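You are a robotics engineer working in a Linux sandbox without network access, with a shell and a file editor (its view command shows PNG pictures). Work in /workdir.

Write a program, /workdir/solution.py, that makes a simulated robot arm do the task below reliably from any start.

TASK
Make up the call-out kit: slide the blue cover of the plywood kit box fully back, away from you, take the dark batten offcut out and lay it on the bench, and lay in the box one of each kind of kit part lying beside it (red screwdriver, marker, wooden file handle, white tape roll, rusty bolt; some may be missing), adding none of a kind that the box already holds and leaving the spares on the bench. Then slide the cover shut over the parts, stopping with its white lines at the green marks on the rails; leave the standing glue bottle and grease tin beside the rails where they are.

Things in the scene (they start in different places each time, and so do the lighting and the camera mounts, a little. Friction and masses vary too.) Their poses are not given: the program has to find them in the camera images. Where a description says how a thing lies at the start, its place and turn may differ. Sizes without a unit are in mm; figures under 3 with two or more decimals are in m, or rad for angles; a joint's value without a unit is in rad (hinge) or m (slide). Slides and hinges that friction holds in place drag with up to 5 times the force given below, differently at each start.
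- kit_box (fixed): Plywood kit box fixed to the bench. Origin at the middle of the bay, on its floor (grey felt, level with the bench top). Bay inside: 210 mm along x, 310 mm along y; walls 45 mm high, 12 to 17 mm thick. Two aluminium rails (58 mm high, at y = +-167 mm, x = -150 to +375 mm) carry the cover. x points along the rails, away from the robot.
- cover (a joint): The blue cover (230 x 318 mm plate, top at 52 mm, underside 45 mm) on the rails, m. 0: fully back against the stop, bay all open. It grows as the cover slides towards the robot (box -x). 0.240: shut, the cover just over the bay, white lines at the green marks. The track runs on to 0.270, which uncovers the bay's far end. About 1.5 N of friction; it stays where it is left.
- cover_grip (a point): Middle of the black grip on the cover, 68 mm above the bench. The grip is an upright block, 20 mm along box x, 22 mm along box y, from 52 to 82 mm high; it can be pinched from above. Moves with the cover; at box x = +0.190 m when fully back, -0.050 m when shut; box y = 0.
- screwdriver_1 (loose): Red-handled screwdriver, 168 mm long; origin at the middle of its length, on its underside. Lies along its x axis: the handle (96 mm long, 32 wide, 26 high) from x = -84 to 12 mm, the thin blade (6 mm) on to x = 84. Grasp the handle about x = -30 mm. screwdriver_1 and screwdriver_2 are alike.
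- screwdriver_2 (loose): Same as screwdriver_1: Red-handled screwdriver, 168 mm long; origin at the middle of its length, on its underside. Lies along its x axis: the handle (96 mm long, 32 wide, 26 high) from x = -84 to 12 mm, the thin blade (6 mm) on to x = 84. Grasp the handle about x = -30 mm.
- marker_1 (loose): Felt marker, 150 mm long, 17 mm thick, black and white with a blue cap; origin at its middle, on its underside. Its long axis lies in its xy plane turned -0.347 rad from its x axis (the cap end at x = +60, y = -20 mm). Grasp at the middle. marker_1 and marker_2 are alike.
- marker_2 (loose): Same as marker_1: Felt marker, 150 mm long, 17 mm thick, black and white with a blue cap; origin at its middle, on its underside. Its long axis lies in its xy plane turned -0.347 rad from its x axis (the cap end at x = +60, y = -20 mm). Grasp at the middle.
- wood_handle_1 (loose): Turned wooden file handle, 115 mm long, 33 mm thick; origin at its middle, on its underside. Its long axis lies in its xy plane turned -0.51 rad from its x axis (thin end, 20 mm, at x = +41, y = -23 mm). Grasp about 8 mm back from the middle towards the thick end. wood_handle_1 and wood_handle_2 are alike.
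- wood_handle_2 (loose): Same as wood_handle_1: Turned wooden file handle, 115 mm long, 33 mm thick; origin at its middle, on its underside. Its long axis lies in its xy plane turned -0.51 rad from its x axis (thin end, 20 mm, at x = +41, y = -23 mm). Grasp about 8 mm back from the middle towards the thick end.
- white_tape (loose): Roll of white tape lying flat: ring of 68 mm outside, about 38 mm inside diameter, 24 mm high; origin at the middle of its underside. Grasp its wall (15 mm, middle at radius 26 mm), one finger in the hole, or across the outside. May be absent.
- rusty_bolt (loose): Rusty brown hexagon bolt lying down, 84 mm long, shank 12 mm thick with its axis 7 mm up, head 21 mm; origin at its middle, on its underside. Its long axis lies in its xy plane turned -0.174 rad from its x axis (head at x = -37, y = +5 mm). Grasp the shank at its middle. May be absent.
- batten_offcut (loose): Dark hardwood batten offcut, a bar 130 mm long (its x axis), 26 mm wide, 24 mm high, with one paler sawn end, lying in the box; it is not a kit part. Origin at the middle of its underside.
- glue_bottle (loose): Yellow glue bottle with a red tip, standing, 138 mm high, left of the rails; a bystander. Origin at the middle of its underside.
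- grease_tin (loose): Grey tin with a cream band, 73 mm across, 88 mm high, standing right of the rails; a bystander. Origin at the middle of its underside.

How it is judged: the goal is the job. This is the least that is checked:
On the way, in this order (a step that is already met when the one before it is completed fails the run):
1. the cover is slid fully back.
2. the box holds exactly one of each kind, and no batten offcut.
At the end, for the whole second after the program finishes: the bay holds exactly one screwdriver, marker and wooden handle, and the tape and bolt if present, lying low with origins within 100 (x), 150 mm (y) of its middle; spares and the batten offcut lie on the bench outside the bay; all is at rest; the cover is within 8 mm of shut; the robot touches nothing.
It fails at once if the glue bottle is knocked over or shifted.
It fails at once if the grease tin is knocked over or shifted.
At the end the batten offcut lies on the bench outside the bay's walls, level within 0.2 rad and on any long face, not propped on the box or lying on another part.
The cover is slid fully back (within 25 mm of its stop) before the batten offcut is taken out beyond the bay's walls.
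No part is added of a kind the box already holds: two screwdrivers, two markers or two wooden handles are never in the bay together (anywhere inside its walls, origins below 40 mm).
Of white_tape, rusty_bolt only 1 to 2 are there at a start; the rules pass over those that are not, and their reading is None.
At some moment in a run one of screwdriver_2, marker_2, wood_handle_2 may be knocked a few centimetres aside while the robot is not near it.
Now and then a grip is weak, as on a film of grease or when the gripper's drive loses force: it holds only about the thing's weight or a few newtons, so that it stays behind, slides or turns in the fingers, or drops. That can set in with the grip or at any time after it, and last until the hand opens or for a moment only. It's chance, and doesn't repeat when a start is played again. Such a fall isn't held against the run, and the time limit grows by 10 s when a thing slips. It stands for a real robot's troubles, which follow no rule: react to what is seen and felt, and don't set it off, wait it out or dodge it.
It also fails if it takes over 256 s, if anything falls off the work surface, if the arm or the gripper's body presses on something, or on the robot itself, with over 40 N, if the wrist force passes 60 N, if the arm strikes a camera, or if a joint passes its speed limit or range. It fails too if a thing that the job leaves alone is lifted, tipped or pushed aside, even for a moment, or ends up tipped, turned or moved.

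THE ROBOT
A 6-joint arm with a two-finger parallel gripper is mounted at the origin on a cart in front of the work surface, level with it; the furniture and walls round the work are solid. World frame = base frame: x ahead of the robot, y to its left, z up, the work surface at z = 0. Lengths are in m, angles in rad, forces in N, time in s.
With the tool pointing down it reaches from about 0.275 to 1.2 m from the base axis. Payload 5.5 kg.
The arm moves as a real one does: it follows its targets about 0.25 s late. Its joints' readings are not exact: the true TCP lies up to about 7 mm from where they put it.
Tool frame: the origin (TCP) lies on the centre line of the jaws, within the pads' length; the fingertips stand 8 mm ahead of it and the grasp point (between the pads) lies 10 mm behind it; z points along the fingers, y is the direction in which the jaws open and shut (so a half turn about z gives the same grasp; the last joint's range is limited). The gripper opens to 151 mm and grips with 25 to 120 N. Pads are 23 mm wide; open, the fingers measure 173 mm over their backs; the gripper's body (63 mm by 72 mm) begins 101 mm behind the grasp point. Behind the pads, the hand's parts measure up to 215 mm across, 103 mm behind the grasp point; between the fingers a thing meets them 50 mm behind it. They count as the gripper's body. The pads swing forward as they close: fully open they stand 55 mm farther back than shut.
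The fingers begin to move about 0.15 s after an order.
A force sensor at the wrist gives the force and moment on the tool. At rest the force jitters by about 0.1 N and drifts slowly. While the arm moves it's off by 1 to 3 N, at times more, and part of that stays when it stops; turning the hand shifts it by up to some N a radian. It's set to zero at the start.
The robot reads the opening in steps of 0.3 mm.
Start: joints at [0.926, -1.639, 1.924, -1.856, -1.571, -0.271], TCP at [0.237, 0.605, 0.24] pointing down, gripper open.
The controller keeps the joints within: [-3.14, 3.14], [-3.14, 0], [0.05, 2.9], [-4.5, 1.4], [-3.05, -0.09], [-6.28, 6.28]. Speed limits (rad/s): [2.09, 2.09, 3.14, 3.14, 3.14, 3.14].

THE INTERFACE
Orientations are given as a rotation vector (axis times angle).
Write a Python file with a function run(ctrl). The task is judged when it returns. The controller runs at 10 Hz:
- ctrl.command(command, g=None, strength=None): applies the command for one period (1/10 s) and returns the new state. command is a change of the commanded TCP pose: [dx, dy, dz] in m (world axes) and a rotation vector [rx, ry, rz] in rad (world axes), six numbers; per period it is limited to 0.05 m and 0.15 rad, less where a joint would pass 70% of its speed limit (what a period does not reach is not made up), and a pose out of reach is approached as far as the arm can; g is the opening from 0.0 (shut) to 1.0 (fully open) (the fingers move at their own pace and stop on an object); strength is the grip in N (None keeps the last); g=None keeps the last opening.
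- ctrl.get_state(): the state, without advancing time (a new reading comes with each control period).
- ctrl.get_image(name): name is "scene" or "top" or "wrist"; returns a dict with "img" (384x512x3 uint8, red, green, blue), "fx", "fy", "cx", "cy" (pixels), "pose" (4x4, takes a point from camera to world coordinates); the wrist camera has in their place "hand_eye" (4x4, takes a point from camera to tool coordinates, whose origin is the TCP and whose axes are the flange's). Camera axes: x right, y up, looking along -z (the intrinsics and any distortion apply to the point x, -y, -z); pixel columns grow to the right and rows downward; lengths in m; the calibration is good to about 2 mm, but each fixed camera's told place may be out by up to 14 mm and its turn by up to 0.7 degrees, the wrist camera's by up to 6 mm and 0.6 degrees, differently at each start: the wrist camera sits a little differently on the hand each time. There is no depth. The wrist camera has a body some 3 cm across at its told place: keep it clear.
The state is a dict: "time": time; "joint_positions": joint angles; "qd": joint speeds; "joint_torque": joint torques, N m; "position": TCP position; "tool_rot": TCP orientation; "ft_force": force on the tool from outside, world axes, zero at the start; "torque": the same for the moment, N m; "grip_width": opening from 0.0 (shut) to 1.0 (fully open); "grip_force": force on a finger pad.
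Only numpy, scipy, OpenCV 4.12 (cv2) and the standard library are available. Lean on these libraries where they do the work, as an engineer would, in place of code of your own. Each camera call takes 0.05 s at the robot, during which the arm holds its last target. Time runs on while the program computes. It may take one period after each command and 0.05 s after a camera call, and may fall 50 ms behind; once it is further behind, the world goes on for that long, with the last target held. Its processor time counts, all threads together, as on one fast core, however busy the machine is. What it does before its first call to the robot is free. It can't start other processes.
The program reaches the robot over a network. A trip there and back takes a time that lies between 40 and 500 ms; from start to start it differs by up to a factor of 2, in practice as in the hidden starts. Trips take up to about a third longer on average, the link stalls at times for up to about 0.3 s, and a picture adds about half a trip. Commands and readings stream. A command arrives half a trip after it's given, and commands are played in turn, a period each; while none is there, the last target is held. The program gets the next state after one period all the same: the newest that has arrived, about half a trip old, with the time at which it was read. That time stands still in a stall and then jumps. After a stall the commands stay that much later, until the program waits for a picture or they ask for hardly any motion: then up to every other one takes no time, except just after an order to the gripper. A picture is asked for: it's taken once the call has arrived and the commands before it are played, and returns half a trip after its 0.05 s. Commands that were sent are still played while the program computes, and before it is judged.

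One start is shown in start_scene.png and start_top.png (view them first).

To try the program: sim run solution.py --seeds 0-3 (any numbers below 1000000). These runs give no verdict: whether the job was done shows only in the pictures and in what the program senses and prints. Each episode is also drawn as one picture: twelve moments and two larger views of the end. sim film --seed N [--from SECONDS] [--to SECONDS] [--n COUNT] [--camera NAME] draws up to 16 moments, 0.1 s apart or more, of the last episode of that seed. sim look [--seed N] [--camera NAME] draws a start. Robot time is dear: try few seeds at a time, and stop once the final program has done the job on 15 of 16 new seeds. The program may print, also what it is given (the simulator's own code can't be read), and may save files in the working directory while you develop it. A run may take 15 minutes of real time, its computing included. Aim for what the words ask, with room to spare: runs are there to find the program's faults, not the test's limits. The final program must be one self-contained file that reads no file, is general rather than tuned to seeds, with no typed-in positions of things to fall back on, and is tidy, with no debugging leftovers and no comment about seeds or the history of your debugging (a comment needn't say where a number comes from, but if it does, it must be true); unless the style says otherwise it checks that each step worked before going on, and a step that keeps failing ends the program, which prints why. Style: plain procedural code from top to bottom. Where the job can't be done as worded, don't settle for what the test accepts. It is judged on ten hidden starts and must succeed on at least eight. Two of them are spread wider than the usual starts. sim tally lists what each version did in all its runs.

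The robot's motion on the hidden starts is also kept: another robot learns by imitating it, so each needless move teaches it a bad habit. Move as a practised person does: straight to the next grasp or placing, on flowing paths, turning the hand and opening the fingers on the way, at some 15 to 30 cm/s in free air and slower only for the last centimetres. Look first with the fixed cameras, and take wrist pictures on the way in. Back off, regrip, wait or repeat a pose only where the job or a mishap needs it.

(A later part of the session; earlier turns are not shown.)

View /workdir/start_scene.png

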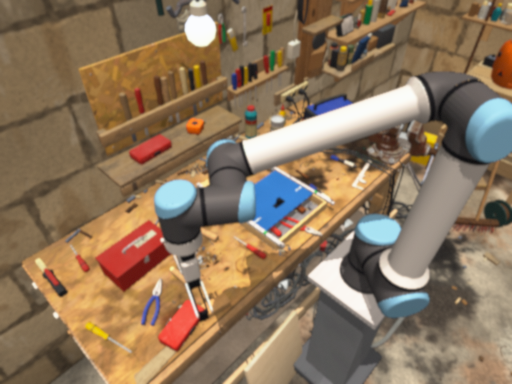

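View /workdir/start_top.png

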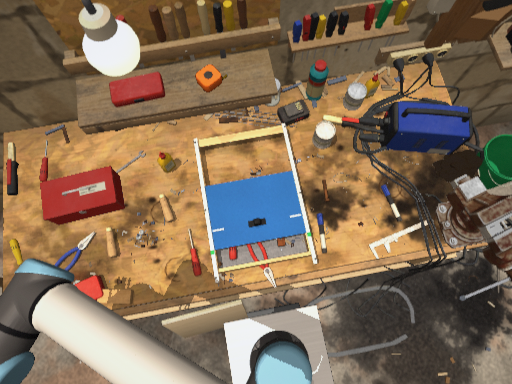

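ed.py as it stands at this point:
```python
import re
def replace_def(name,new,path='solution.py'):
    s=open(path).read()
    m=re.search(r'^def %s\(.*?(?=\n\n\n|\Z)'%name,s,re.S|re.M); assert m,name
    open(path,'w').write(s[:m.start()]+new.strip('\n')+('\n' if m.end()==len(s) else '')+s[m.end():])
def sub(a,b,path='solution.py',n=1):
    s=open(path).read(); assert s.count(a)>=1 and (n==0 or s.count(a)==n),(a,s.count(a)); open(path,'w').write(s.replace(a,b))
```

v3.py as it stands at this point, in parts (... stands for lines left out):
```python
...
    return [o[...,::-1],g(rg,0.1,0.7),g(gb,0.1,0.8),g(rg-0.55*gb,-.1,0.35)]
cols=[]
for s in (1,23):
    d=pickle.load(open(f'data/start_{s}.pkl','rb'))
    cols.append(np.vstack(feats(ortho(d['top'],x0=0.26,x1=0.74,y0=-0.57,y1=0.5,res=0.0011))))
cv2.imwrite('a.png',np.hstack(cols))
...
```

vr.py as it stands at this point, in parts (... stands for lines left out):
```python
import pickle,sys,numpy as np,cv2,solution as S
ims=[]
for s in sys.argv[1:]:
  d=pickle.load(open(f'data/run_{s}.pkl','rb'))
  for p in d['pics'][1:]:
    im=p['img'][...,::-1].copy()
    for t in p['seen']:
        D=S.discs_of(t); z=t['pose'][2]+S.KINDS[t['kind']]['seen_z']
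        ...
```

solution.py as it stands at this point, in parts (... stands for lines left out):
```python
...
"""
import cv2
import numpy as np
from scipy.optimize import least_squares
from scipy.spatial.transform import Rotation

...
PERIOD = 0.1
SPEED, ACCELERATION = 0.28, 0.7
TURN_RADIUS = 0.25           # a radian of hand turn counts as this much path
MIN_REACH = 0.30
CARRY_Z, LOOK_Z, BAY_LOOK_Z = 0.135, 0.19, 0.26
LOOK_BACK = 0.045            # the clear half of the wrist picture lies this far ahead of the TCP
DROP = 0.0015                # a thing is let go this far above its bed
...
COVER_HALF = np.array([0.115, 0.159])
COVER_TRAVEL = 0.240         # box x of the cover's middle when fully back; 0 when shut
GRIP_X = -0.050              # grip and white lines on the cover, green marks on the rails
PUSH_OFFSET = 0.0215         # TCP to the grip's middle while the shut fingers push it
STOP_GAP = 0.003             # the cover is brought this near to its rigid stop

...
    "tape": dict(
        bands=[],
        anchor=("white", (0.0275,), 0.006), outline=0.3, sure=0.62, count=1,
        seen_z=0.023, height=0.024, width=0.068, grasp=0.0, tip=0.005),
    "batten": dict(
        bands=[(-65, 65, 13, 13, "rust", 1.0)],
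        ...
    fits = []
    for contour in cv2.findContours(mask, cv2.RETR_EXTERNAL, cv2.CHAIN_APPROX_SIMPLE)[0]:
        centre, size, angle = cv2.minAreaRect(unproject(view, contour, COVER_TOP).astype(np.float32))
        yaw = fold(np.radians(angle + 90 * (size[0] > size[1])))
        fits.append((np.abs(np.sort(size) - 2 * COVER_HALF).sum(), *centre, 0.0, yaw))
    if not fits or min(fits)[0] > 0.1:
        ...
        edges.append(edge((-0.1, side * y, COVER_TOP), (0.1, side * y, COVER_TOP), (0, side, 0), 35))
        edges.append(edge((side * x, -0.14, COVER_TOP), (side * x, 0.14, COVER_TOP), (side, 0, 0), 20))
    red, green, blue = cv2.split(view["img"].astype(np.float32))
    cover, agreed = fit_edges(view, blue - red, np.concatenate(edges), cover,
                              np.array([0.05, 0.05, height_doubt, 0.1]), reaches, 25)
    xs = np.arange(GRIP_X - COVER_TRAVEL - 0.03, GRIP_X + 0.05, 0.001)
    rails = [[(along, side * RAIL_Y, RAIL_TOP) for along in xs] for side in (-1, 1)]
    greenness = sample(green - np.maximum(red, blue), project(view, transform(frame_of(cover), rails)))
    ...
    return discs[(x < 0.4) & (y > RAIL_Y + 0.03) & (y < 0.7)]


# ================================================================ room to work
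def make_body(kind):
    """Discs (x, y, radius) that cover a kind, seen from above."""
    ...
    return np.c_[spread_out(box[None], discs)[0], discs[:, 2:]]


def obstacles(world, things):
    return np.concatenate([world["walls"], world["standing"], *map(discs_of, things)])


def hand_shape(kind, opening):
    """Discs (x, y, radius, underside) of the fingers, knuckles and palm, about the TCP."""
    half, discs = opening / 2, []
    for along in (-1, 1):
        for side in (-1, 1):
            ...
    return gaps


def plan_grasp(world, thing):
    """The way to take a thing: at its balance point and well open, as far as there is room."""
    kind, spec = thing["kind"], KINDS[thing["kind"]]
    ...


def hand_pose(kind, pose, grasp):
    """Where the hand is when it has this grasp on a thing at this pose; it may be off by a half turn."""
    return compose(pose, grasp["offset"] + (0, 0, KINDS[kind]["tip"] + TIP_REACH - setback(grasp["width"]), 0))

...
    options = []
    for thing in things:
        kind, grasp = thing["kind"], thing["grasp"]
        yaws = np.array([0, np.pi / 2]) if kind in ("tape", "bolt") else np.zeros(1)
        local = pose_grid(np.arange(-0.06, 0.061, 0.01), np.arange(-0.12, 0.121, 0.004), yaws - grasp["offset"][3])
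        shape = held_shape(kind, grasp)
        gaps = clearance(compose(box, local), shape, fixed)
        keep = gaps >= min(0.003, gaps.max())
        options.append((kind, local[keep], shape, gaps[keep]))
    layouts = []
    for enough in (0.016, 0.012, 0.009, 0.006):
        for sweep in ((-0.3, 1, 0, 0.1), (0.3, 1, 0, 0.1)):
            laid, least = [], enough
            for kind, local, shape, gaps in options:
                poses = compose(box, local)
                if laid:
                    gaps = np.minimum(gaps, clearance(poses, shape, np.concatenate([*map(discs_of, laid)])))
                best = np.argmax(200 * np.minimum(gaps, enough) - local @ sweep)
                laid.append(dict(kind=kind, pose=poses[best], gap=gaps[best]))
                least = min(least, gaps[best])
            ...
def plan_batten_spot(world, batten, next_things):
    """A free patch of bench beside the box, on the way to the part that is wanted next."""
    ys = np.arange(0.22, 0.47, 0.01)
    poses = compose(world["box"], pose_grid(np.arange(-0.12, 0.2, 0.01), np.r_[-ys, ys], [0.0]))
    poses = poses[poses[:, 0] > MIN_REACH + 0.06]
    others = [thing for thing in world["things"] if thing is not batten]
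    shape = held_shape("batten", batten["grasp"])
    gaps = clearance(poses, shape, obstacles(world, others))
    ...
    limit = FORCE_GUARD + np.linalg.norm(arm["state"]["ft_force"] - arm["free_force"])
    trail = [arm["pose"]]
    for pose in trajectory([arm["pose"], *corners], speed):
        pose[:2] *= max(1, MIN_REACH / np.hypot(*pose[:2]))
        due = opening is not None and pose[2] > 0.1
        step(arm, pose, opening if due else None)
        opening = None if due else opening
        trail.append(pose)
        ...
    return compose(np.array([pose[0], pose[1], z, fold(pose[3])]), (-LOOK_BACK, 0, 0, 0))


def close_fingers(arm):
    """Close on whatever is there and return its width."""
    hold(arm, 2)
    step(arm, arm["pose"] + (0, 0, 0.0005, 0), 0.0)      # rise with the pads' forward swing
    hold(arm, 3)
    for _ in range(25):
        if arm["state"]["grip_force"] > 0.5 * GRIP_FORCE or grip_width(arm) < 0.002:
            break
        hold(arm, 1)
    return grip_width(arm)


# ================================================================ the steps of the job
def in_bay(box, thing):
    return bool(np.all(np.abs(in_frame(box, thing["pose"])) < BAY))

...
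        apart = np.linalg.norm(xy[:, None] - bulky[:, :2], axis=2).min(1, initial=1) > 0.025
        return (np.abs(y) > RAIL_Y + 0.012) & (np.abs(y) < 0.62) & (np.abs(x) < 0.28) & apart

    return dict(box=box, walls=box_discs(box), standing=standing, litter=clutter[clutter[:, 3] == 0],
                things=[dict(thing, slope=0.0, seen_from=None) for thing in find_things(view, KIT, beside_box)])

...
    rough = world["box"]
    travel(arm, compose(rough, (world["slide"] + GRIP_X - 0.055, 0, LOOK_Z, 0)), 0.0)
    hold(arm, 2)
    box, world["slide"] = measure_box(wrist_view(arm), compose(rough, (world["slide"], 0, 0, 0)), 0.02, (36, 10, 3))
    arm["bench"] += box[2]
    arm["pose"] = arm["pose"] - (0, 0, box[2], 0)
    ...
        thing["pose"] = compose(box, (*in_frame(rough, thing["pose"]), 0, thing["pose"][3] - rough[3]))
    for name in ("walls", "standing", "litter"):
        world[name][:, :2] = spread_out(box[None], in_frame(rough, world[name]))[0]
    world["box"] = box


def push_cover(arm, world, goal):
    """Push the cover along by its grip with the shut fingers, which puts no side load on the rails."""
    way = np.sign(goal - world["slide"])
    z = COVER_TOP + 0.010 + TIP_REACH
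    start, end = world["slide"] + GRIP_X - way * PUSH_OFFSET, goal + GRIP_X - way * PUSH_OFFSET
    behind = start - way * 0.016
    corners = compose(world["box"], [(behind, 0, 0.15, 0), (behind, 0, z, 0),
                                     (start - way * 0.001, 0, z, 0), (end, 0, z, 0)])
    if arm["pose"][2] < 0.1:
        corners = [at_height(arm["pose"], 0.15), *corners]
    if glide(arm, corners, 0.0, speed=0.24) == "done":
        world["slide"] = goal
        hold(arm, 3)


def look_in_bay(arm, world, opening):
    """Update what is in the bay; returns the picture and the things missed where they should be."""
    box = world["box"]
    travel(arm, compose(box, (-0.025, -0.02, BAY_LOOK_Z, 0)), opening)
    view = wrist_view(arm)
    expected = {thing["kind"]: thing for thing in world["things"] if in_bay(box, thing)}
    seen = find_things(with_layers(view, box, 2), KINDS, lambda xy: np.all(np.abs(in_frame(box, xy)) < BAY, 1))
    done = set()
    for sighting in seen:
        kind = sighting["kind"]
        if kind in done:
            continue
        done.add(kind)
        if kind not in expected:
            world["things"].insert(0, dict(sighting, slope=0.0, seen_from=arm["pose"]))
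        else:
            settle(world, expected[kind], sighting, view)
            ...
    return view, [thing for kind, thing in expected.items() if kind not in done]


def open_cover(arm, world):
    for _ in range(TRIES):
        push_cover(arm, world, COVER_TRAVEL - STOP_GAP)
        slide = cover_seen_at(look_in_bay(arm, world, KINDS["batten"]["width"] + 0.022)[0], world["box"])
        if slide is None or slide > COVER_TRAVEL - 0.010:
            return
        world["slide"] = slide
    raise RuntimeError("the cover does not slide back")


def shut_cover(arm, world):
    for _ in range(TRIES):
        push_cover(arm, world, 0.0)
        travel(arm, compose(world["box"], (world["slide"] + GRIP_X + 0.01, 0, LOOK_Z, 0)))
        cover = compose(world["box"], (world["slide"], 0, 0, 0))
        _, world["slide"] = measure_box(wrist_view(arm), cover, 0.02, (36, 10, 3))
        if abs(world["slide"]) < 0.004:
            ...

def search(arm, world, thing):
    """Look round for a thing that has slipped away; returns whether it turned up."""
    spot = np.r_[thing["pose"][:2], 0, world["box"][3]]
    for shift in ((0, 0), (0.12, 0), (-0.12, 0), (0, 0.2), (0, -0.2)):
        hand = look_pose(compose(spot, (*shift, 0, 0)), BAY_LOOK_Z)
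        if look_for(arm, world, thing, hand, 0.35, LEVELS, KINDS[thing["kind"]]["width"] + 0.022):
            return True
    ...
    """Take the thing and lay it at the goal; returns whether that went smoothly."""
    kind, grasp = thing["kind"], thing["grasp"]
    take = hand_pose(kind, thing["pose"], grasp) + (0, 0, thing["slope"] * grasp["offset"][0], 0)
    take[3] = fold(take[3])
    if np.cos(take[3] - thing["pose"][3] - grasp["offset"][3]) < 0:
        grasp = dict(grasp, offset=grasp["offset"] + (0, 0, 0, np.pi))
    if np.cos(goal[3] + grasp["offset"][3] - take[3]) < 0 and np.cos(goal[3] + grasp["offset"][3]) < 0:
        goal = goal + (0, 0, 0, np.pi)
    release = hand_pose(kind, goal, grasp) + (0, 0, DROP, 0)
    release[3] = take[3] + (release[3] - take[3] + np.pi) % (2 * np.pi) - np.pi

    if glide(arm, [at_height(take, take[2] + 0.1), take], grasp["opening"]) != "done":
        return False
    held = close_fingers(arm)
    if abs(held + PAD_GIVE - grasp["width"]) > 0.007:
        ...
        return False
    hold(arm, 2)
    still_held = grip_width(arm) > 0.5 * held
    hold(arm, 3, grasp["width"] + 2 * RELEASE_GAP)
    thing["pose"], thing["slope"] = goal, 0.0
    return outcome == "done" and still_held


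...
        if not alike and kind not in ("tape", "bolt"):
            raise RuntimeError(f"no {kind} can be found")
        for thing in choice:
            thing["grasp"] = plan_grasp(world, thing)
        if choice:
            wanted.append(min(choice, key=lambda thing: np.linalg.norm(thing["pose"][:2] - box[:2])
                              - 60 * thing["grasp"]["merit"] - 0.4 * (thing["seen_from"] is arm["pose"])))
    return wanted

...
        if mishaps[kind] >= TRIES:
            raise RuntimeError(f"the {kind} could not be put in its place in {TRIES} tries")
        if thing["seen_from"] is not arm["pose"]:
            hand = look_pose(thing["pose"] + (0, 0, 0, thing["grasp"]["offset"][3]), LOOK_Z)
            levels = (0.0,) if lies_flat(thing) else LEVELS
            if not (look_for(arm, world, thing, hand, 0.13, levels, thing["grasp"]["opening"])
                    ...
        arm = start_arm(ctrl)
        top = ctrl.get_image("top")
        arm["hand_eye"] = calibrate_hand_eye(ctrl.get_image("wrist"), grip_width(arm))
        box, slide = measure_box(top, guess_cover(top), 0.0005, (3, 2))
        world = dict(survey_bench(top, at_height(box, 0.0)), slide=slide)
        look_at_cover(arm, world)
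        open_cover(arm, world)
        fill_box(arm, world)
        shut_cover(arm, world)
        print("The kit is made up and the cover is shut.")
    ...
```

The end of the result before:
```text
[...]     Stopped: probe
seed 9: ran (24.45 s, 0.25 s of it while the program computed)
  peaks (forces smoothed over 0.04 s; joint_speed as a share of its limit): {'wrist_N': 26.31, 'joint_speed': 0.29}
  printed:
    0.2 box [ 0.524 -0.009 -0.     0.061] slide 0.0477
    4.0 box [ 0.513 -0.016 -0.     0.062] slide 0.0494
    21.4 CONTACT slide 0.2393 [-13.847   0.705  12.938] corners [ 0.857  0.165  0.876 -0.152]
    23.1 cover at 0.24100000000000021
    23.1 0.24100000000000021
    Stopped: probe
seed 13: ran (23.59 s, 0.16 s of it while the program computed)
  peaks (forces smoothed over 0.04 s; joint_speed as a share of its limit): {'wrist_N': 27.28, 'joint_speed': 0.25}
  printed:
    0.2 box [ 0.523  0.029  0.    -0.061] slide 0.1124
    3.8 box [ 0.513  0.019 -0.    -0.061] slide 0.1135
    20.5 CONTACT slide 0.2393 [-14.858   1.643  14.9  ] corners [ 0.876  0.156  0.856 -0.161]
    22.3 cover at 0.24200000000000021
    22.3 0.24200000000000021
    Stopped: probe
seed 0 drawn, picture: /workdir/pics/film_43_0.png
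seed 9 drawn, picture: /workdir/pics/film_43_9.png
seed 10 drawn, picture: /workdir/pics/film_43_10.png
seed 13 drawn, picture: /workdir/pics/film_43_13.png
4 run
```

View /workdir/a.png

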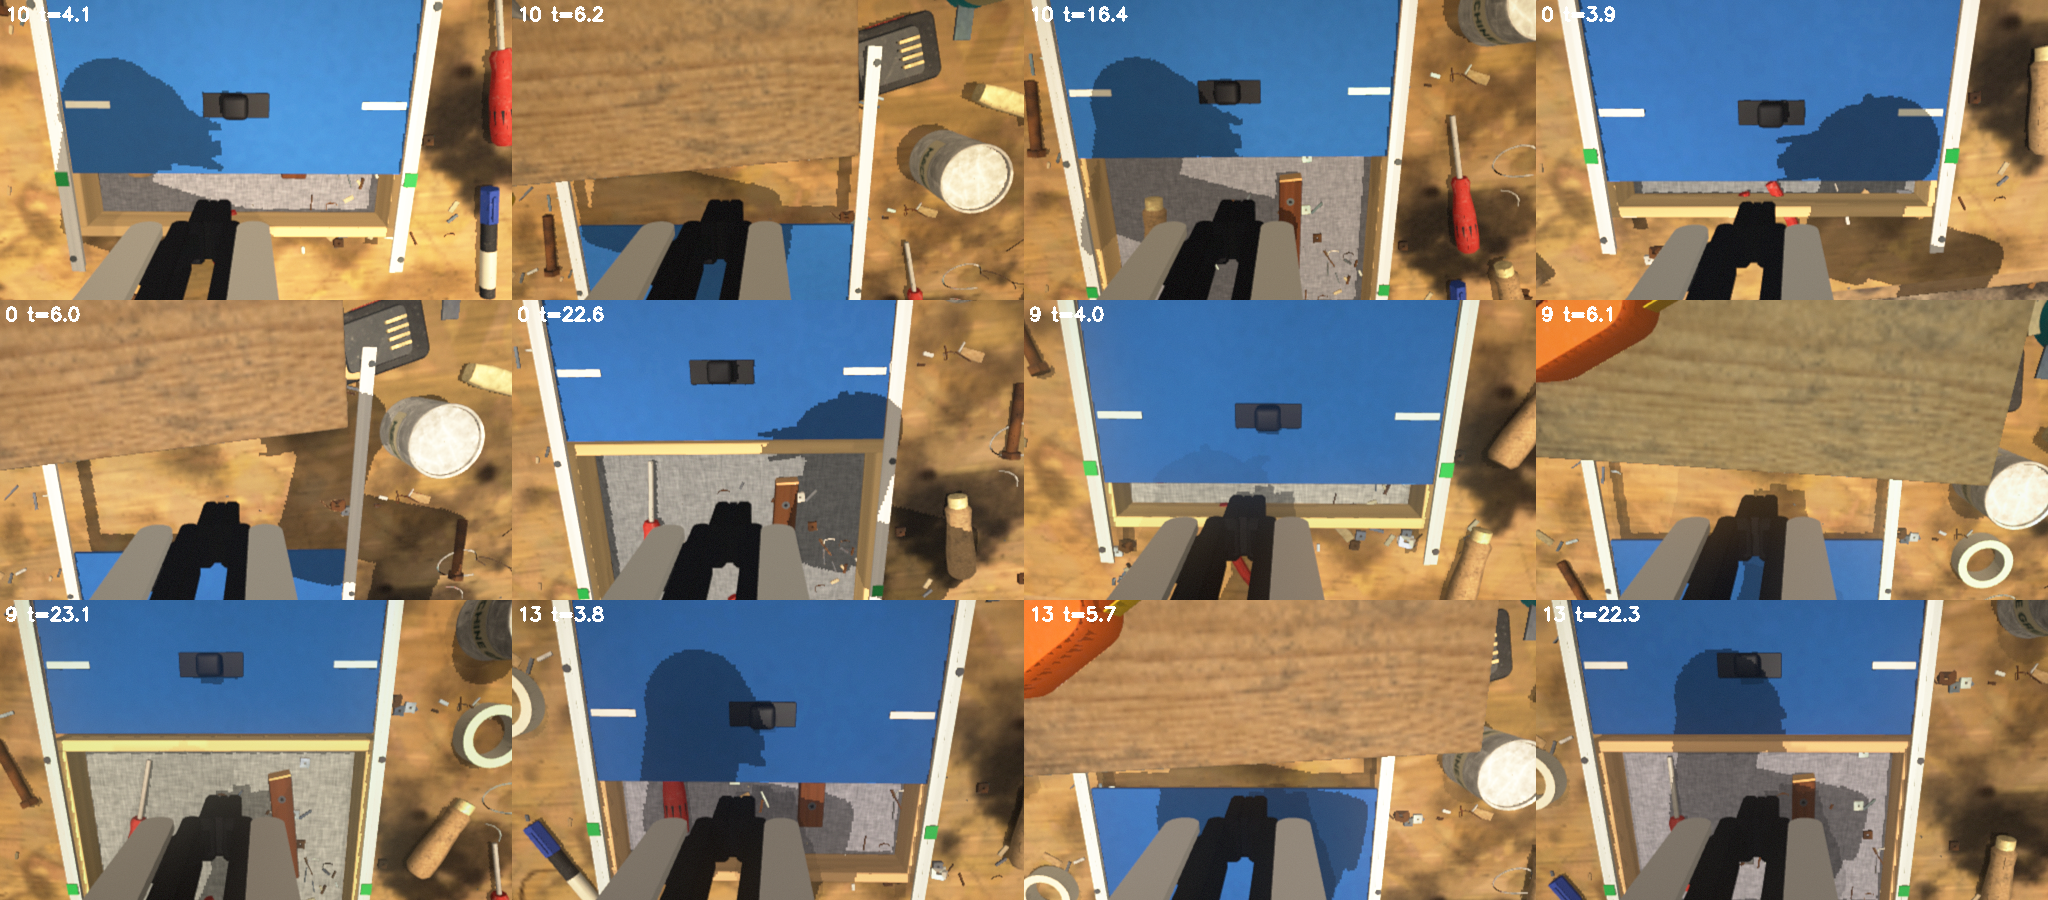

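```bash
cd /workdir; cat > t9.py <<'E'
import pickle,sys,numpy as np,cv2,solution as S
np.set_printoptions(precision=3,suppress=True,linewidth=200)
ims=[]
for s in (10,0,4,2,23,6,13,11,17,20,21,22):
    top=pickle.load(open(f'data/start_{s}.pkl','rb'))['top']; box,sl=S.measure_box(top,S.guess_cover(top),0.0005,(3,2)); box[2]=0
    X,Y=np.meshgrid(np.arange(.44,.24,-.0005),np.arange(-.06,-.3,-.0005),indexing='ij')
    o=cv2.remap(top['img'],S.project(top,S.transform(S.frame_of(box),np.stack([X,Y,0*X+.05],-1))).astype('f4'),None,2)[...,::-1].copy()
    o[int((.44-.355)/.0005),::3]=(0,255,0); o[int((.44-.335)/.0005),::6]=(0,255,0); o[::3,int(.099/.0005)]=(0,255,0)
    cv2.putText(o,str(s),(5,25),0,0.8,(255,255,255),2); ims.append(o[:400,:480])
cv2.imwrite('a.png',np.vstack([np.hstack(ims[i:i+4]) for i in range(0,12,4)]))
# shelf front edge: top vs wrist
d=pickle.load(open('data/run_10.pkl','rb')); w=d['pics'][2]; top=d['pics'][0]
for z in (.18,.2,.22,.24,.26): print(z,S.unproject(w,[(5,182),(344,156)],z).ravel())
d=pickle.load(open('data/run_13.pkl','rb')); w=d['pics'][2]
for z in (.18,.2,.22,.24,.26): print(z,S.unproject(w,[(5,174),(455,151)],z).ravel())
d=pickle.load(open('data/run_9.pkl','rb')); w=d['pics'][2]
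for z in (.18,.2,.22,.24,.26): print(z,S.unproject(w,[(5,158),(450,184)],z).ravel())
cv2.imwrite('b.png',cv2.resize(top['img'][20:180,50:330,::-1],None,fx=5,fy=5,interpolation=2)); pickle.dump(top,open('top10.pkl','wb'))
E
python3 t9.py
```

View /workdir/a.png

View /workdir/b.png

```text
0.18 [ 0.801  0.089  0.796 -0.167]
0.2 [ 0.805  0.075  0.801 -0.163]
0.22 [ 0.81   0.061  0.806 -0.158]
0.24 [ 0.815  0.047  0.811 -0.154]
0.26 [ 0.819  0.033  0.816 -0.15 ]
0.18 [ 0.8    0.138  0.798 -0.193]
0.2 [ 0.805  0.125  0.803 -0.182]
0.22 [ 0.809  0.111  0.807 -0.172]
0.24 [ 0.814  0.097  0.812 -0.161]
0.26 [ 0.818  0.083  0.817 -0.151]
0.18 [ 0.796  0.136  0.796 -0.194]
0.2 [ 0.801  0.123  0.802 -0.183]
0.22 [ 0.806  0.11   0.807 -0.172]
0.24 [ 0.812  0.097  0.812 -0.161]
0.26 [ 0.817  0.084  0.817 -0.149]
```

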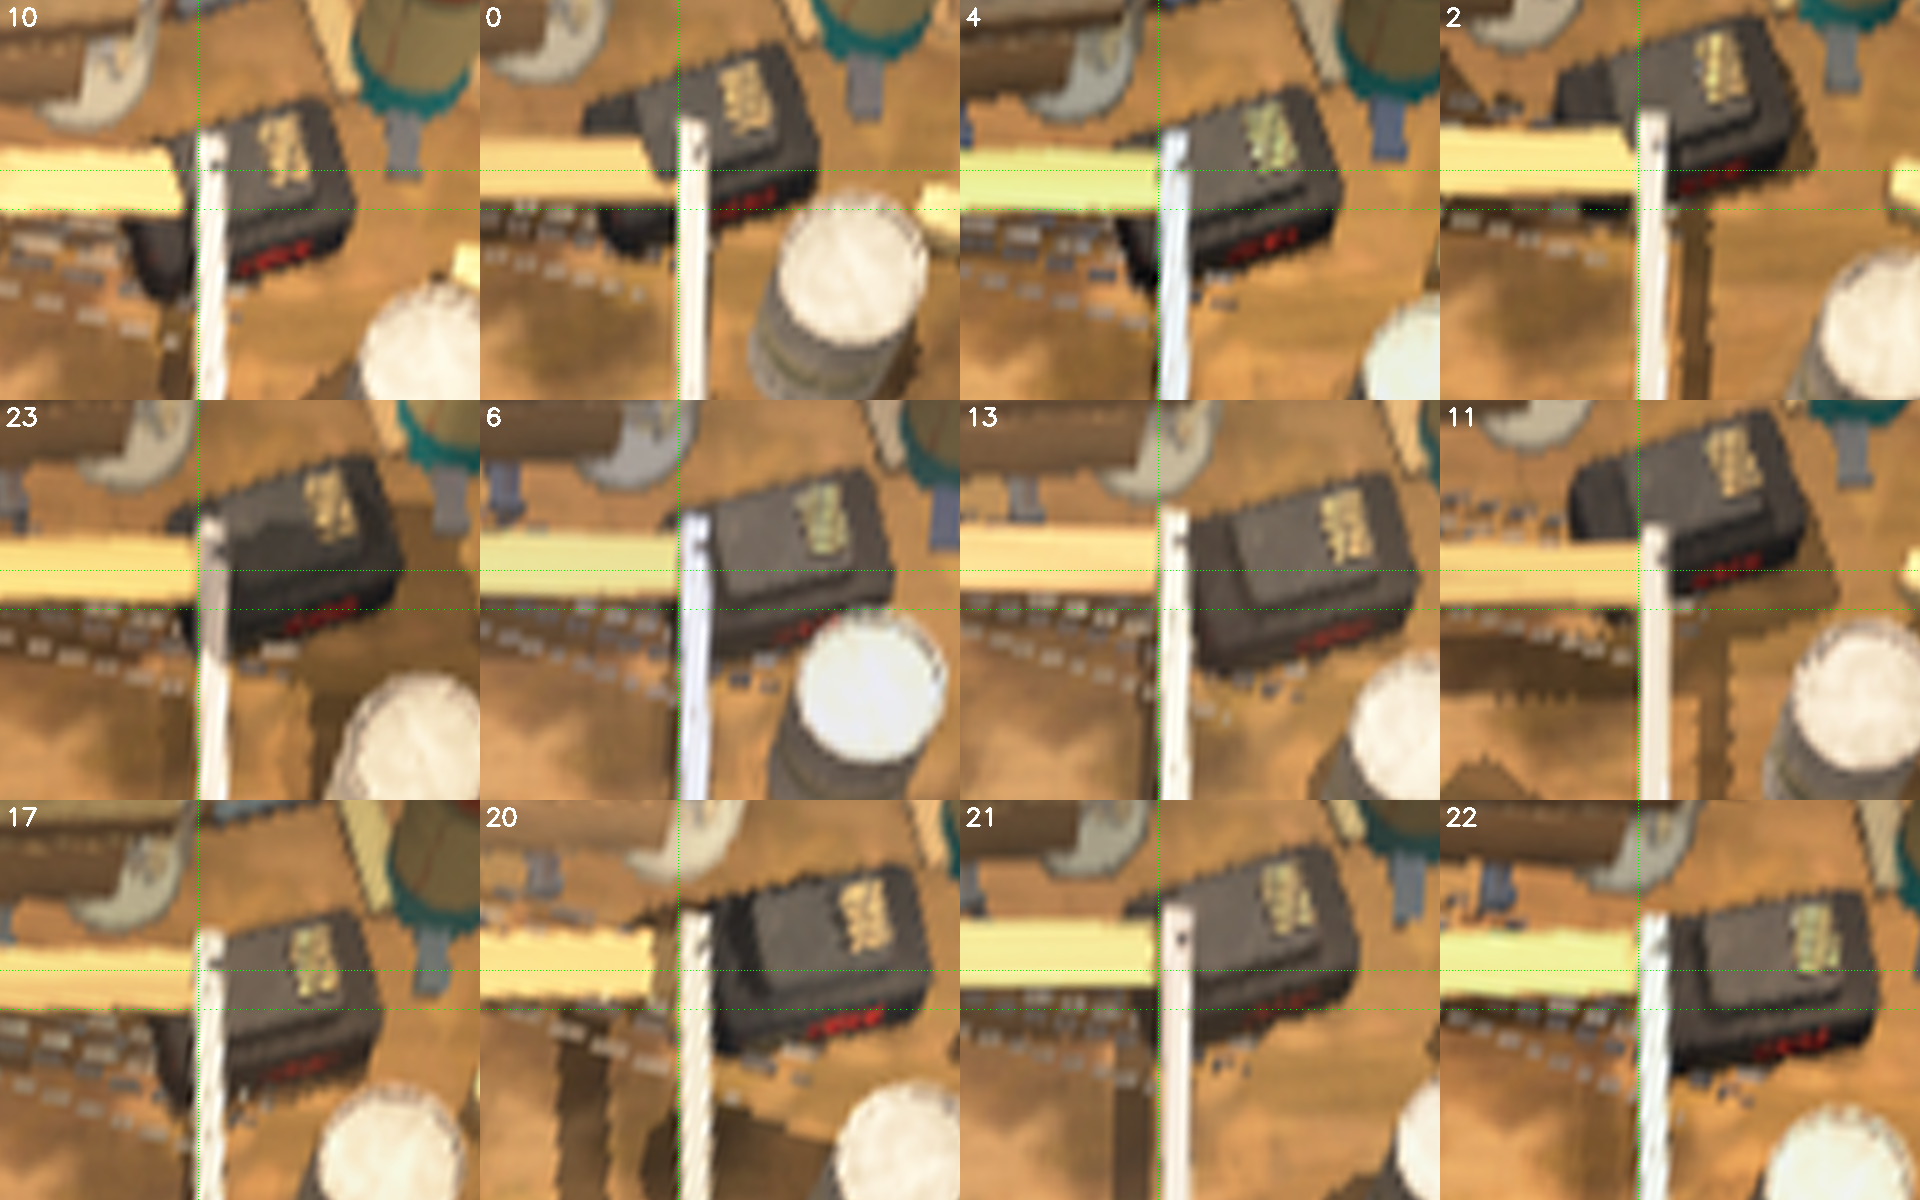

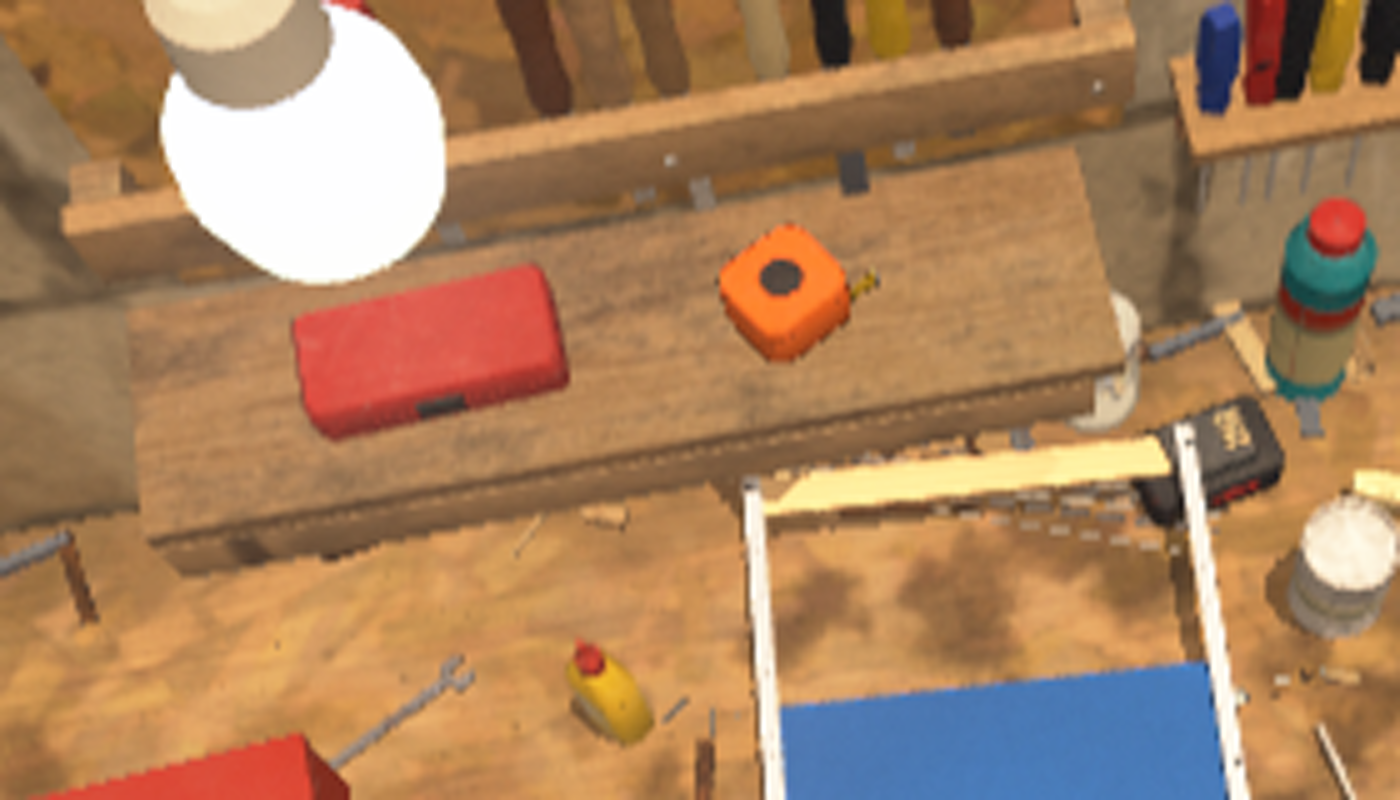

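```bash
cd /workdir; python3 - <<'E'
from ed import *
sub('from scipy.optimize import least_squares','from scipy.optimize import least_squares, linear_sum_assignment')
sub('MIN_REACH = 0.30\n','''CREEP_SPEED = 0.004          # slow enough to stop against something rigid
MIN_REACH = 0.30
SHELF_X, SHELF_END_Y = 0.815, -0.15      # keep-out: the shelf that overhangs the back of the bench
CAMERA = np.array([(0.085, -0.021)])     # the wrist camera, seen from above the hand
''')
sub('PUSH_OFFSET = 0.0215 ','PUSH_OFFSET = 0.0225 ')
sub('PUSH_OFFSET =','PUSH_Z = 0.077               # high on the grip, so that the wrist camera passes over the shelf\nPUSH_OFFSET =')
replace_def('fold','''
def wrap(angle):
    return (angle + np.pi) % (2 * np.pi) - np.pi
''')
sub('yaw = fold(np.radians(angle + 90 * (size[0] > size[1])))','yaw = wrap(2 * np.radians(angle + 90 * (size[0] > size[1]))) / 2')
sub('''    cover, agreed = fit_edges(view, blue - red, np.concatenate(edges), cover,
                              np.array([0.05, 0.05, height_doubt, 0.1]), reaches, 25)
''','''    edges, doubt = np.concatenate(edges), np.array([0.05, 0.05, height_doubt, 0.1])
    # clipped at first, so that shadows on the cover make no edges
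    cover, _ = fit_edges(view, np.clip(blue - red, 0, 35), edges, cover, doubt, reaches, 15)
    cover, agreed = fit_edges(view, blue - red, edges, cover, doubt, (2,), 25)
''')
sub('(36, 10, 3)','(36, 10, 4)',n=2); sub('0.0005, (3, 2))','0.0005, (3,))')
sub('''# ================================================================ room to work''','''def free_track(view, box):
    """Box x up to which the cover's middle can go before it reaches the foot of anything dark."""
    xs, ys = np.arange(0.25, 0.362, 0.002), np.arange(-0.152, 0.153, 0.002)
    floor = np.stack(np.meshgrid(xs, ys, [0.0], indexing="ij"), -1)[:, :, 0]
    black = sample(view["layers"][LAYERS.index("black")], project(view, transform(frame_of(box), floor)))
    solid = cv2.morphologyEx((black > 0.55).astype(np.uint8), cv2.MORPH_OPEN, np.ones((5, 4)),
                             borderValue=0)
    return np.min(xs[solid.any(1)], initial=1.0) - COVER_HALF[0]


# ================================================================ room to work''')
sub('return dict(box=box, walls=box_discs(box), standing=standing,','return dict(box=box, walls=box_discs(box), track=free_track(view, box), standing=standing,\n               ')
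replace_def('obstacles','''
def obstacles(world, things):
    ys = np.arange(-0.155, 0.156, 0.005)
    cover_edge = compose(world["box"], pose_grid([world["slide"] - COVER_HALF[0] + 0.007], ys, [0.0]))
    cover_edge[:, 2:] = 0.007, COVER_TOP
    return np.concatenate([world["walls"], world["standing"], cover_edge, *map(discs_of, things)])
''')
replace_def('plan_grasp','''
def plan_grasp(world, thing, yaw):
    """The way to take a thing: at its balance point, well open and turned little from this yaw."""
    kind, spec = thing["kind"], KINDS[thing["kind"]]
    shifts = spec["grasp"] + np.unique(np.linspace(-1, 1, 7) * spec["leeway"])
    turns = np.arange(48) * np.pi / 24 + yaw - thing["pose"][3] if kind == "tape" else (0, np.pi)
    ways = [(pose_grid(shifts, [0.0], turns), spec["width"], 0.0)]
    if "length" in spec:
        end_to_end = pose_grid([0.0], np.linspace(-0.005, 0.005, 5), (-np.pi / 2, np.pi / 2))
        ways.append((end_to_end, spec["length"], 0.003))
    discs = obstacles(world, [other for other in world["things"] if other is not thing])
    grasps = []
    for offsets, width, awkward in ways:
        hands = compose(thing["pose"], offsets)
        camera = spread_out(hands, CAMERA)[:, 0]
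        shelf_gap = np.maximum(SHELF_X - camera[:, 0], SHELF_END_Y - camera[:, 1]) - 0.025
        penalty = (awkward + 0.12 * np.linalg.norm(offsets[:, :2] - (spec["grasp"], 0), axis=1)
                   + 0.002 * np.abs(wrap(hands[:, 3] - yaw)))
        for slack in (0.011, 0.008, 0.006, 0.004):
            gaps = np.minimum(shelf_gap, clearance(hands, hand_shape(kind, width + 2 * slack), discs))
            merit = np.minimum(gaps, slack) + 0.1 * np.minimum(gaps, 0.02) + 0.1 * slack - penalty
            best = np.argmax(merit - (gaps < 0))
            grasps.append(dict(offset=offsets[best], yaw=wrap(hands[best, 3]), width=width,
                               opening=width + 2 * slack, gap=gaps[best], merit=merit[best]))
            if gaps[best] > slack:
                break
    return max(grasps, key=lambda grasp: grasp["merit"] - (grasp["gap"] < 0))
''')
sub('width=0.068, grasp=0.0, tip','width=0.068, grasp=0.0, leeway=0.0, tip')
sub('"""Where the hand is when it has this grasp on a thing at this pose; it may be off by a half turn."""','"""Where the hand is when it has this grasp on a thing at this pose."""')
sub('''        yaws = np.array([0, np.pi / 2]) if kind in ("tape", "bolt") else np.zeros(1)
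        local = pose_grid(np.arange(-0.06, 0.061, 0.01), np.arange(-0.12, 0.121, 0.004), yaws - grasp["offset"][3])
''','''        yaws = [0.0, np.copysign(np.pi / 2, grasp["yaw"] - box[3])] if kind in ("tape", "bolt") else [0.0]
        local = pose_grid(np.arange(-0.06, 0.061, 0.01), np.arange(-0.12, 0.121, 0.004), yaws)
        turn = 0.1 * np.abs(box[3] + local[:, 3] - grasp["yaw"])
        local[:, 3] -= grasp["offset"][3]
''')
sub('options.append((kind, local[keep], shape, gaps[keep]))','options.append((kind, local[keep], turn[keep], shape, gaps[keep]))')
sub('for sweep in ((-0.3, 1, 0, 0.1), (0.3, 1, 0, 0.1)):','for sweep in ((-0.3, 1), (0.3, 1)):')
sub('for kind, local, shape, gaps in options:','for kind, local, turn, shape, gaps in options:')
sub('- local @ sweep)','- local[:, :2] @ sweep - turn)')
sub('''    poses = compose(world["box"], pose_grid(np.arange(-0.12, 0.2, 0.01), np.r_[-ys, ys], [0.0]))
    poses = poses[poses[:, 0] > MIN_REACH + 0.06]
''','''    local = pose_grid(np.arange(-0.12, 0.2, 0.01), np.r_[-ys, ys], [-batten["grasp"]["offset"][3]])
    poses = compose(world["box"], local)
    poses = poses[(poses[:, 0] > MIN_REACH + 0.06) & (poses[:, 0] < SHELF_X - 0.16)]
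''')
sub('''        pose[:2] *= max(1, MIN_REACH / np.hypot(*pose[:2]))
''','''        pose[:2] *= max(1, MIN_REACH / np.hypot(*pose[:2]))
        pose[0] = min(pose[0], SHELF_X - 0.045)
''')
replace_def('look_pose','''
def look_pose(xy, z, yaw):
    """Hand pose that has this spot in the clear half of the wrist picture."""
    return compose(np.array([xy[0], xy[1], z, yaw]), (-LOOK_BACK, 0, 0, 0))
''')
replace_def('close_fingers','''
def close_fingers(arm):
    """Close on whatever is there and return the width at which the fingers stop."""
    hold(arm, 2)
    opening = grip_width(arm)
    step(arm, arm["pose"] + (0, 0, 0.0005, 0), 0.0)      # rise with the pads' forward swing
    for _ in range(25):
        time, width = arm["state"]["time"], grip_width(arm)
        hold(arm, 1)
        stopped = arm["state"]["time"] > time + 0.05 and abs(grip_width(arm) - width) < 0.0005
        if grip_width(arm) < opening - 0.003 and (stopped or arm["state"]["grip_force"] > 0.7 * GRIP_FORCE):
            break
    return grip_width(arm)
''')
sub('''    world["box"] = box
''','''    world["top_pose"] = frame_of(box) @ np.linalg.inv(frame_of(rough)) @ world["top_pose"]
    world["box"] = box
''')
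sub('slide=slide)','slide=slide, top_pose=top["pose"])')
replace_def('push_cover','''
def push_cover(arm, world, goal):
    """Push the cover along by its grip with the shut fingers, which puts no side load on the rails."""
    way = np.sign(goal - world["slide"])
    behind = compose(world["box"], (world["slide"] + GRIP_X - way * (PUSH_OFFSET + 0.012), 0, PUSH_Z, 0))
    end = compose(world["box"], (goal + GRIP_X - way * PUSH_OFFSET, 0, PUSH_Z, 0))
    if (glide(arm, [at_height(behind, 0.16), behind], 0.0) != "done"
            or glide(arm, [end], speed=0.22) != "done"):
        return False
    hold(arm, 4)
    world["slide"] = goal
    return True


def creep_cover(arm, world, goal):
    """Push on slowly until the cover is at the goal or is felt to meet something."""
    along = compose(world["box"], (1, 0, 0, 0)) - world["box"]
    pushes, time = [], None
    while world["slide"] < goal:
        advance = CREEP_SPEED * PERIOD * (arm["state"]["time"] != time)      # stand still in a stall
        time = arm["state"]["time"]
        step(arm, arm["pose"] + advance * along)
        world["slide"] += advance
        pushes.append((arm["free_force"] - arm["state"]["ft_force"]) @ along[:3])
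        if pushes[-1] > min(np.median(pushes) + 7, 18):
            step(arm, arm["pose"] - 0.004 * along)
            world["slide"] -= 0.002
            print(f"Something stops the cover {1000 * (COVER_TRAVEL - world['slide']):.0f} mm short of its stop.")
            return
''')
replace_def('open_cover','''
def open_cover(arm, world):
    goal = COVER_TRAVEL - STOP_GAP
    for _ in range(TRIES):
        pushed = push_cover(arm, world, max(min(goal, world["track"]), world["slide"] + 0.001))
        if pushed:
            creep_cover(arm, world, goal)
        view, _ = look_in_bay(arm, world, KINDS["batten"]["width"] + 0.022)
        slide = cover_seen_at(view, world["box"])
        if pushed and (slide is None or slide > world["slide"] - 0.008):
            return
        world["slide"] = world["track"] = goal - 0.005 if slide is None else slide
        world["track"] = max(world["track"], goal - 0.03)
    raise RuntimeError("the cover does not slide back")
''')
replace_def('look_for','''
def pair_up(things, sightings):
    """Each thing with the sighting of its kind that accounts for it best, and how far apart they are."""
    apart = np.array([[np.linalg.norm(thing["pose"][:2] - sighting["pose"][:2])
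                       + 10 * (thing["kind"] != sighting["kind"]) for sighting in sightings]
                      for thing in things]).reshape(len(things), len(sightings))
    return [(things[i], sightings[j], apart[i, j]) for i, j in zip(*linear_sum_assignment(apart)) if apart[i, j] < 10]


def glance_at_bench(arm, world):
    """Follow, with the top camera, any of the paired parts on the bench that has been knocked aside."""
    things = [thing for thing in world["things"]
              if KINDS[thing["kind"]]["count"] > 1 and not in_bay(world["box"], thing) and lies_flat(thing)]
    places = np.array([thing["pose"][:2] for thing in things]).reshape(-1, 2)
    view = with_layers(dict(arm["ctrl"].get_image("top"), pose=world["top_pose"]), world["box"])

    def near_one(xy):
        near = np.linalg.norm(xy[:, None] - places, axis=2).min(1, initial=1) < 0.12
        return near & (np.abs(in_frame(world["box"], xy)[:, 1]) > RAIL_Y + 0.012)

    for thing, sighting, apart in pair_up(things, find_things(view, {thing["kind"] for thing in things}, near_one)):
        if 0.012 < apart < 0.12 and sighting["match"] > thing["match"] - 0.12:
            thing["pose"] = sighting["pose"]


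def look_for(arm, world, thing, hand, reach, levels, opening):
    """Look for the thing within reach of where it was, and at its neighbours; returns whether it is seen."""
    travel(arm, hand, opening)
    view = with_layers(wrist_view(arm), world["box"], 2)
    was = thing["pose"][:2]
    near = [other for other in world["things"] if other["kind"] == thing["kind"]
            or KINDS[other["kind"]]["count"] > 1 and np.linalg.norm(other["pose"][:2] - was) < 0.15]
    seen = find_things(view, {other["kind"] for other in near}, lambda xy: np.linalg.norm(xy - was, axis=1) < reach, levels)
    for other, sighting, apart in pair_up(near, seen):
        if other is thing:
            if len(levels) > 1:
                settle(world, thing, sighting, view)
            else:
                thing["pose"] = sighting["pose"]
            thing["seen_from"] = arm["pose"]
        elif apart < 0.1 and not in_bay(world["box"], other):
            other["pose"] = along_sight(view, sighting, 0.0)
    return thing["seen_from"] is arm["pose"]
''')
sub('look_pose(compose(spot, (*shift, 0, 0)), BAY_LOOK_Z)','look_pose(thing["pose"][:2] + shift, BAY_LOOK_Z, world["box"][3])')
sub('''    spot = np.r_[thing["pose"][:2], 0, world["box"][3]]
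''','')
sub('''    take[3] = fold(take[3])
    if np.cos(take[3] - thing["pose"][3] - grasp["offset"][3]) < 0:
        grasp = dict(grasp, offset=grasp["offset"] + (0, 0, 0, np.pi))
    if np.cos(goal[3] + grasp["offset"][3] - take[3]) < 0 and np.cos(goal[3] + grasp["offset"][3]) < 0:
        goal = goal + (0, 0, 0, np.pi)
''','''    take[3] = grasp["yaw"]
''')
sub('''    release[3] = take[3] + (release[3] - take[3] + np.pi) % (2 * np.pi) - np.pi
''','')
sub('''    hold(arm, 3, grasp["width"] + 2 * RELEASE_GAP)
    thing["pose"], thing["slope"] = goal, 0.0
''','''    hold(arm, 1, grasp["width"] + 2 * RELEASE_GAP)
    thing["pose"], thing["slope"] = goal, 0.0
    glance_at_bench(arm, world)      # while the fingers open
''')
sub('''            thing["grasp"] = plan_grasp(world, thing)
''','''            thing["grasp"] = plan_grasp(world, thing, arm["pose"][3] if thing["seen_from"] is arm["pose"] else box[3])
''')
sub('look_pose(thing["pose"] + (0, 0, 0, thing["grasp"]["offset"][3]), LOOK_Z)','look_pose(thing["pose"], LOOK_Z, thing["grasp"]["yaw"])')
sub('''        open_cover(arm, world)
''','''        open_cover(arm, world)
        glance_at_bench(arm, world)
''')
sub('''- 0.4 * (thing["seen_from"]''','''- 0.55 * (thing["seen_from"]''')
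sub("if n=='top': _L['pics'].append(dict(d,seen=[],k=0,state=s.c.get_state()))","if n=='top': _L['pics'].append(dict(d,seen=[],k=len(_L['log']),state=s.c.get_state(),top=1))",'hooks.txt')
sub("_say('seen',' | '.join(","_say('top' if 'top' in _L['pics'][-1] else 'seen',' | '.join(",'hooks.txt')
sub("'%s %.2f %s'%(t['kind'],t['match'],t['pose'])","'%s %.2f %.3f %.3f %.2f%s'%(t['kind'][:3],t['match'],*t['pose'][[0,1]],wrap(t['pose'][3]),'^%.3f'%t['pose'][2] if t['pose'][2] else '')",'hooks.txt')
sub("r=_ft(*a); _say(","r=_ft(*a)\n    if len(_L['pics'])==1 or 'top' not in _L['pics'][-1]: _say(",'hooks.txt')
sub("    im=p['img']","    if 'top' in p: continue\n    im=p['img']",'vr.py')
E
cat > t10.py <<'E'
import pickle,time,sys,numpy as np,cv2
import solution as S
np.set_printoptions(precision=4,suppress=True,linewidth=200)
for s in range(24):
    top=pickle.load(open(f'data/start_{s}.pkl','rb'))['top']
    box,slide=S.measure_box(top,S.guess_cover(top),0.0005,(3,)); w=S.survey_bench(top,S.at_height(box,0)); w['slide']=.237
    G=[S.plan_grasp(w,t,box[3]) for t in w['things']]
    print(s,'%.4f track %.3f'%(slide,w['track']),' '.join(sorted('%s %.2f(%d,%.1f)'%(t['kind'][:3],t['match'],1000*g['gap'],g['yaw']) for t,g in zip(w['things'],G))))
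for s in (2,6,23):
    d=pickle.load(open(f'data/run_{s}.pkl','rb')); box=d['world']['box']
    print(box,S.measure_box(d['pics'][-1],box,.02,(36,10,4)))
top=pickle.load(open('top10.pkl','rb'))
for z in (.24,.26,.28): print(z,S.unproject(top,[(1124/5+49.6,364/5+19.6),(150/5+49.6,538/5+19.6)],z).ravel(),S.unproject(top,[(780/5+49.6,358/5+19.6)],z))
E
python3 t10.py
```

```text
0 0.0375 track 0.225 bol 0.77(67,-0.1) han 0.74(70,0.5) han 0.86(48,0.1) mar 0.84(22,0.1) mar 0.87(70,-0.0) scr 0.89(57,-0.3)
1 0.0879 track 0.885 bol 0.76(70,-0.1) han 0.77(36,0.4) han 0.77(48,-0.4) mar 0.83(38,0.4) mar 0.85(51,-0.5) scr 0.88(41,-0.4) tap 0.84(35,0.1)
2 0.0597 track 0.885 bol 0.72(57,-0.3) han 0.71(21,-0.3) han 0.74(37,-0.1) mar 0.89(25,0.3) scr 0.84(70,-0.3) scr 0.89(43,-0.0)
3 0.1098 track 0.885 bol 0.72(48,0.4) han 0.75(11,-0.0) mar 0.88(70,-0.0) mar 0.88(70,0.0) scr 0.85(11,-0.0) scr 0.90(15,0.2) tap 0.87(12,0.0)
4 0.0583 track 0.215 han 0.66(67,0.5) han 0.72(8,-0.1) mar 0.86(51,-0.2) scr 0.90(22,-0.0) scr 0.90(22,-0.1) tap 0.94(18,0.5)
5 0.1123 track 0.233 bol 0.76(44,-0.3) han 0.74(60,-0.1) han 0.81(25,0.4) mar 0.83(45,-0.2) scr 0.88(69,-0.3) scr 0.89(57,0.4) tap 0.93(51,-0.1)
6 0.0209 track 0.885 bol 0.46(0,-0.3) han 0.67(70,0.1) han 0.78(35,-0.3) mar 0.83(11,0.0) scr 0.85(51,-0.1) scr 0.87(32,-0.3) tap 0.86(19,-0.8)
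7 0.0895 track 0.885 bol 0.76(27,-0.2) han 0.77(45,0.4) han 0.84(21,-0.1) mar 0.87(70,-0.0) scr 0.88(70,-0.1) scr 0.91(53,-0.5)
8 0.0320 track 0.885 bol 0.79(36,0.1) han 0.76(59,0.3) mar 0.86(55,0.2) mar 0.87(53,0.2) scr 0.87(7,-0.2) scr 0.90(60,-0.1) tap 0.88(70,0.1)
9 0.0476 track 0.885 bol 0.79(22,0.4) han 0.74(23,-0.1) han 0.76(33,-0.4) mar 0.81(41,-0.1) mar 0.87(61,0.4) scr 0.91(70,0.3) tap 0.88(54,0.1)
10 0.0674 track 0.203 bol 0.57(9,-0.2) han 0.71(15,0.2) mar 0.85(19,0.1) mar 0.85(70,-0.4) scr 0.85(70,-0.2) scr 0.88(42,0.2)
11 0.1044 track 0.885 bol 0.71(13,-0.6) han 0.68(44,-0.4) han 0.74(18,-0.1) mar 0.87(70,0.0) mar 0.89(70,-0.2) scr 0.88(66,-0.6) tap 0.89(57,-0.1)
12 0.0853 track 0.885 bol 0.79(19,0.5) han 0.71(26,-0.2) han 0.81(27,-0.5) mar 0.86(63,0.3) scr 0.87(8,-0.1) scr 0.89(9,0.1)
13 0.1125 track 0.885 han 0.75(51,0.1) han 0.79(70,-0.0) mar 0.83(15,0.4) mar 0.86(30,-0.0) scr 0.87(70,0.2) tap 0.86(17,-0.1)
14 0.0550 track 0.885 bol 0.75(17,-0.2) han 0.79(61,-0.2) han 0.85(30,-0.3) mar 0.87(29,-0.5) scr 0.86(44,-0.0) scr 0.89(34,0.4) tap 0.90(20,0.2)
15 0.0617 track 0.885 bol 0.65(49,-0.4) han 0.76(38,0.3) han 0.81(10,0.2) mar 0.81(15,0.2) scr 0.85(61,-0.2) scr 0.86(17,0.4) tap 0.89(21,-0.1)
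16 0.0571 track 0.885 han 0.63(61,-1.5) han 0.73(29,-0.1) mar 0.85(21,-0.2) mar 0.88(70,0.0) scr 0.89(30,-0.3) scr 0.90(60,0.1) tap 0.91(37,-0.0)
17 0.0978 track 0.225 bol 0.65(45,-0.5) han 0.80(11,0.5) mar 0.78(36,0.3) mar 0.83(6,0.1) scr 0.82(70,-0.1) scr 0.86(63,-0.4)
18 0.0217 track 0.885 bol 0.77(19,-0.1) han 0.71(43,0.2) han 0.73(17,-0.2) mar 0.79(70,-0.1) scr 0.86(68,-0.2) scr 0.86(9,-0.4) tap 0.86(25,-0.1)
19 0.0870 track 0.885 bol 0.76(26,-0.1) han 0.72(24,0.0) han 0.74(58,-0.0) mar 0.77(57,-0.2) scr 0.80(32,-0.1) scr 0.89(70,-0.3)
20 0.0787 track 0.885 han 0.80(36,-0.5) mar 0.60(67,-0.2) mar 0.66(70,-0.1) scr 0.86(70,-0.0) scr 0.89(31,0.1) tap 0.90(15,0.0)
21 0.0564 track 0.885 bol 0.62(38,-0.0) han 0.80(35,-0.4) mar 0.84(29,-0.2) mar 0.85(37,0.2) scr 0.87(58,0.2) scr 0.89(64,-0.1) tap 0.87(22,-0.1)
22 0.0735 track 0.885 bol 0.77(38,-0.6) han 0.74(70,0.1) han 0.77(24,-0.1) mar 0.85(22,-0.2) scr 0.87(17,-0.2) scr 0.87(49,-0.5) tap 0.94(13,0.0)
23 0.0538 track 0.885 bol 0.74(20,1.5) han 0.76(70,0.0) han 0.83(24,0.1) mar 0.84(62,-0.4) mar 0.85(10,-0.1) scr 0.89(50,-0.0) tap 0.90(66,-0.1)
[ 0.4857 -0.0154  0.     -0.1012] (array([ 0.4851, -0.0144,  0.0009, -0.0992]), np.float64(-0.0005438506362556716))
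[ 0.4978 -0.0119  0.     -0.0358] (array([ 0.4971, -0.0102,  0.0009, -0.0337]), np.float64(-0.0013782282218077202))
[ 0.5034  0.0056  0.     -0.0951] (array([ 0.5028,  0.0065,  0.0035, -0.0934]), np.float64(-0.002335176388846852))
0.24 [ 0.8189 -0.1485  0.8251  0.4916] [[0.8706 0.0724]]
0.26 [ 0.807  -0.1454  0.8131  0.4832] [[0.8577 0.0715]]
0.28 [ 0.795  -0.1423  0.801   0.4747] [[0.8448 0.0707]]
```

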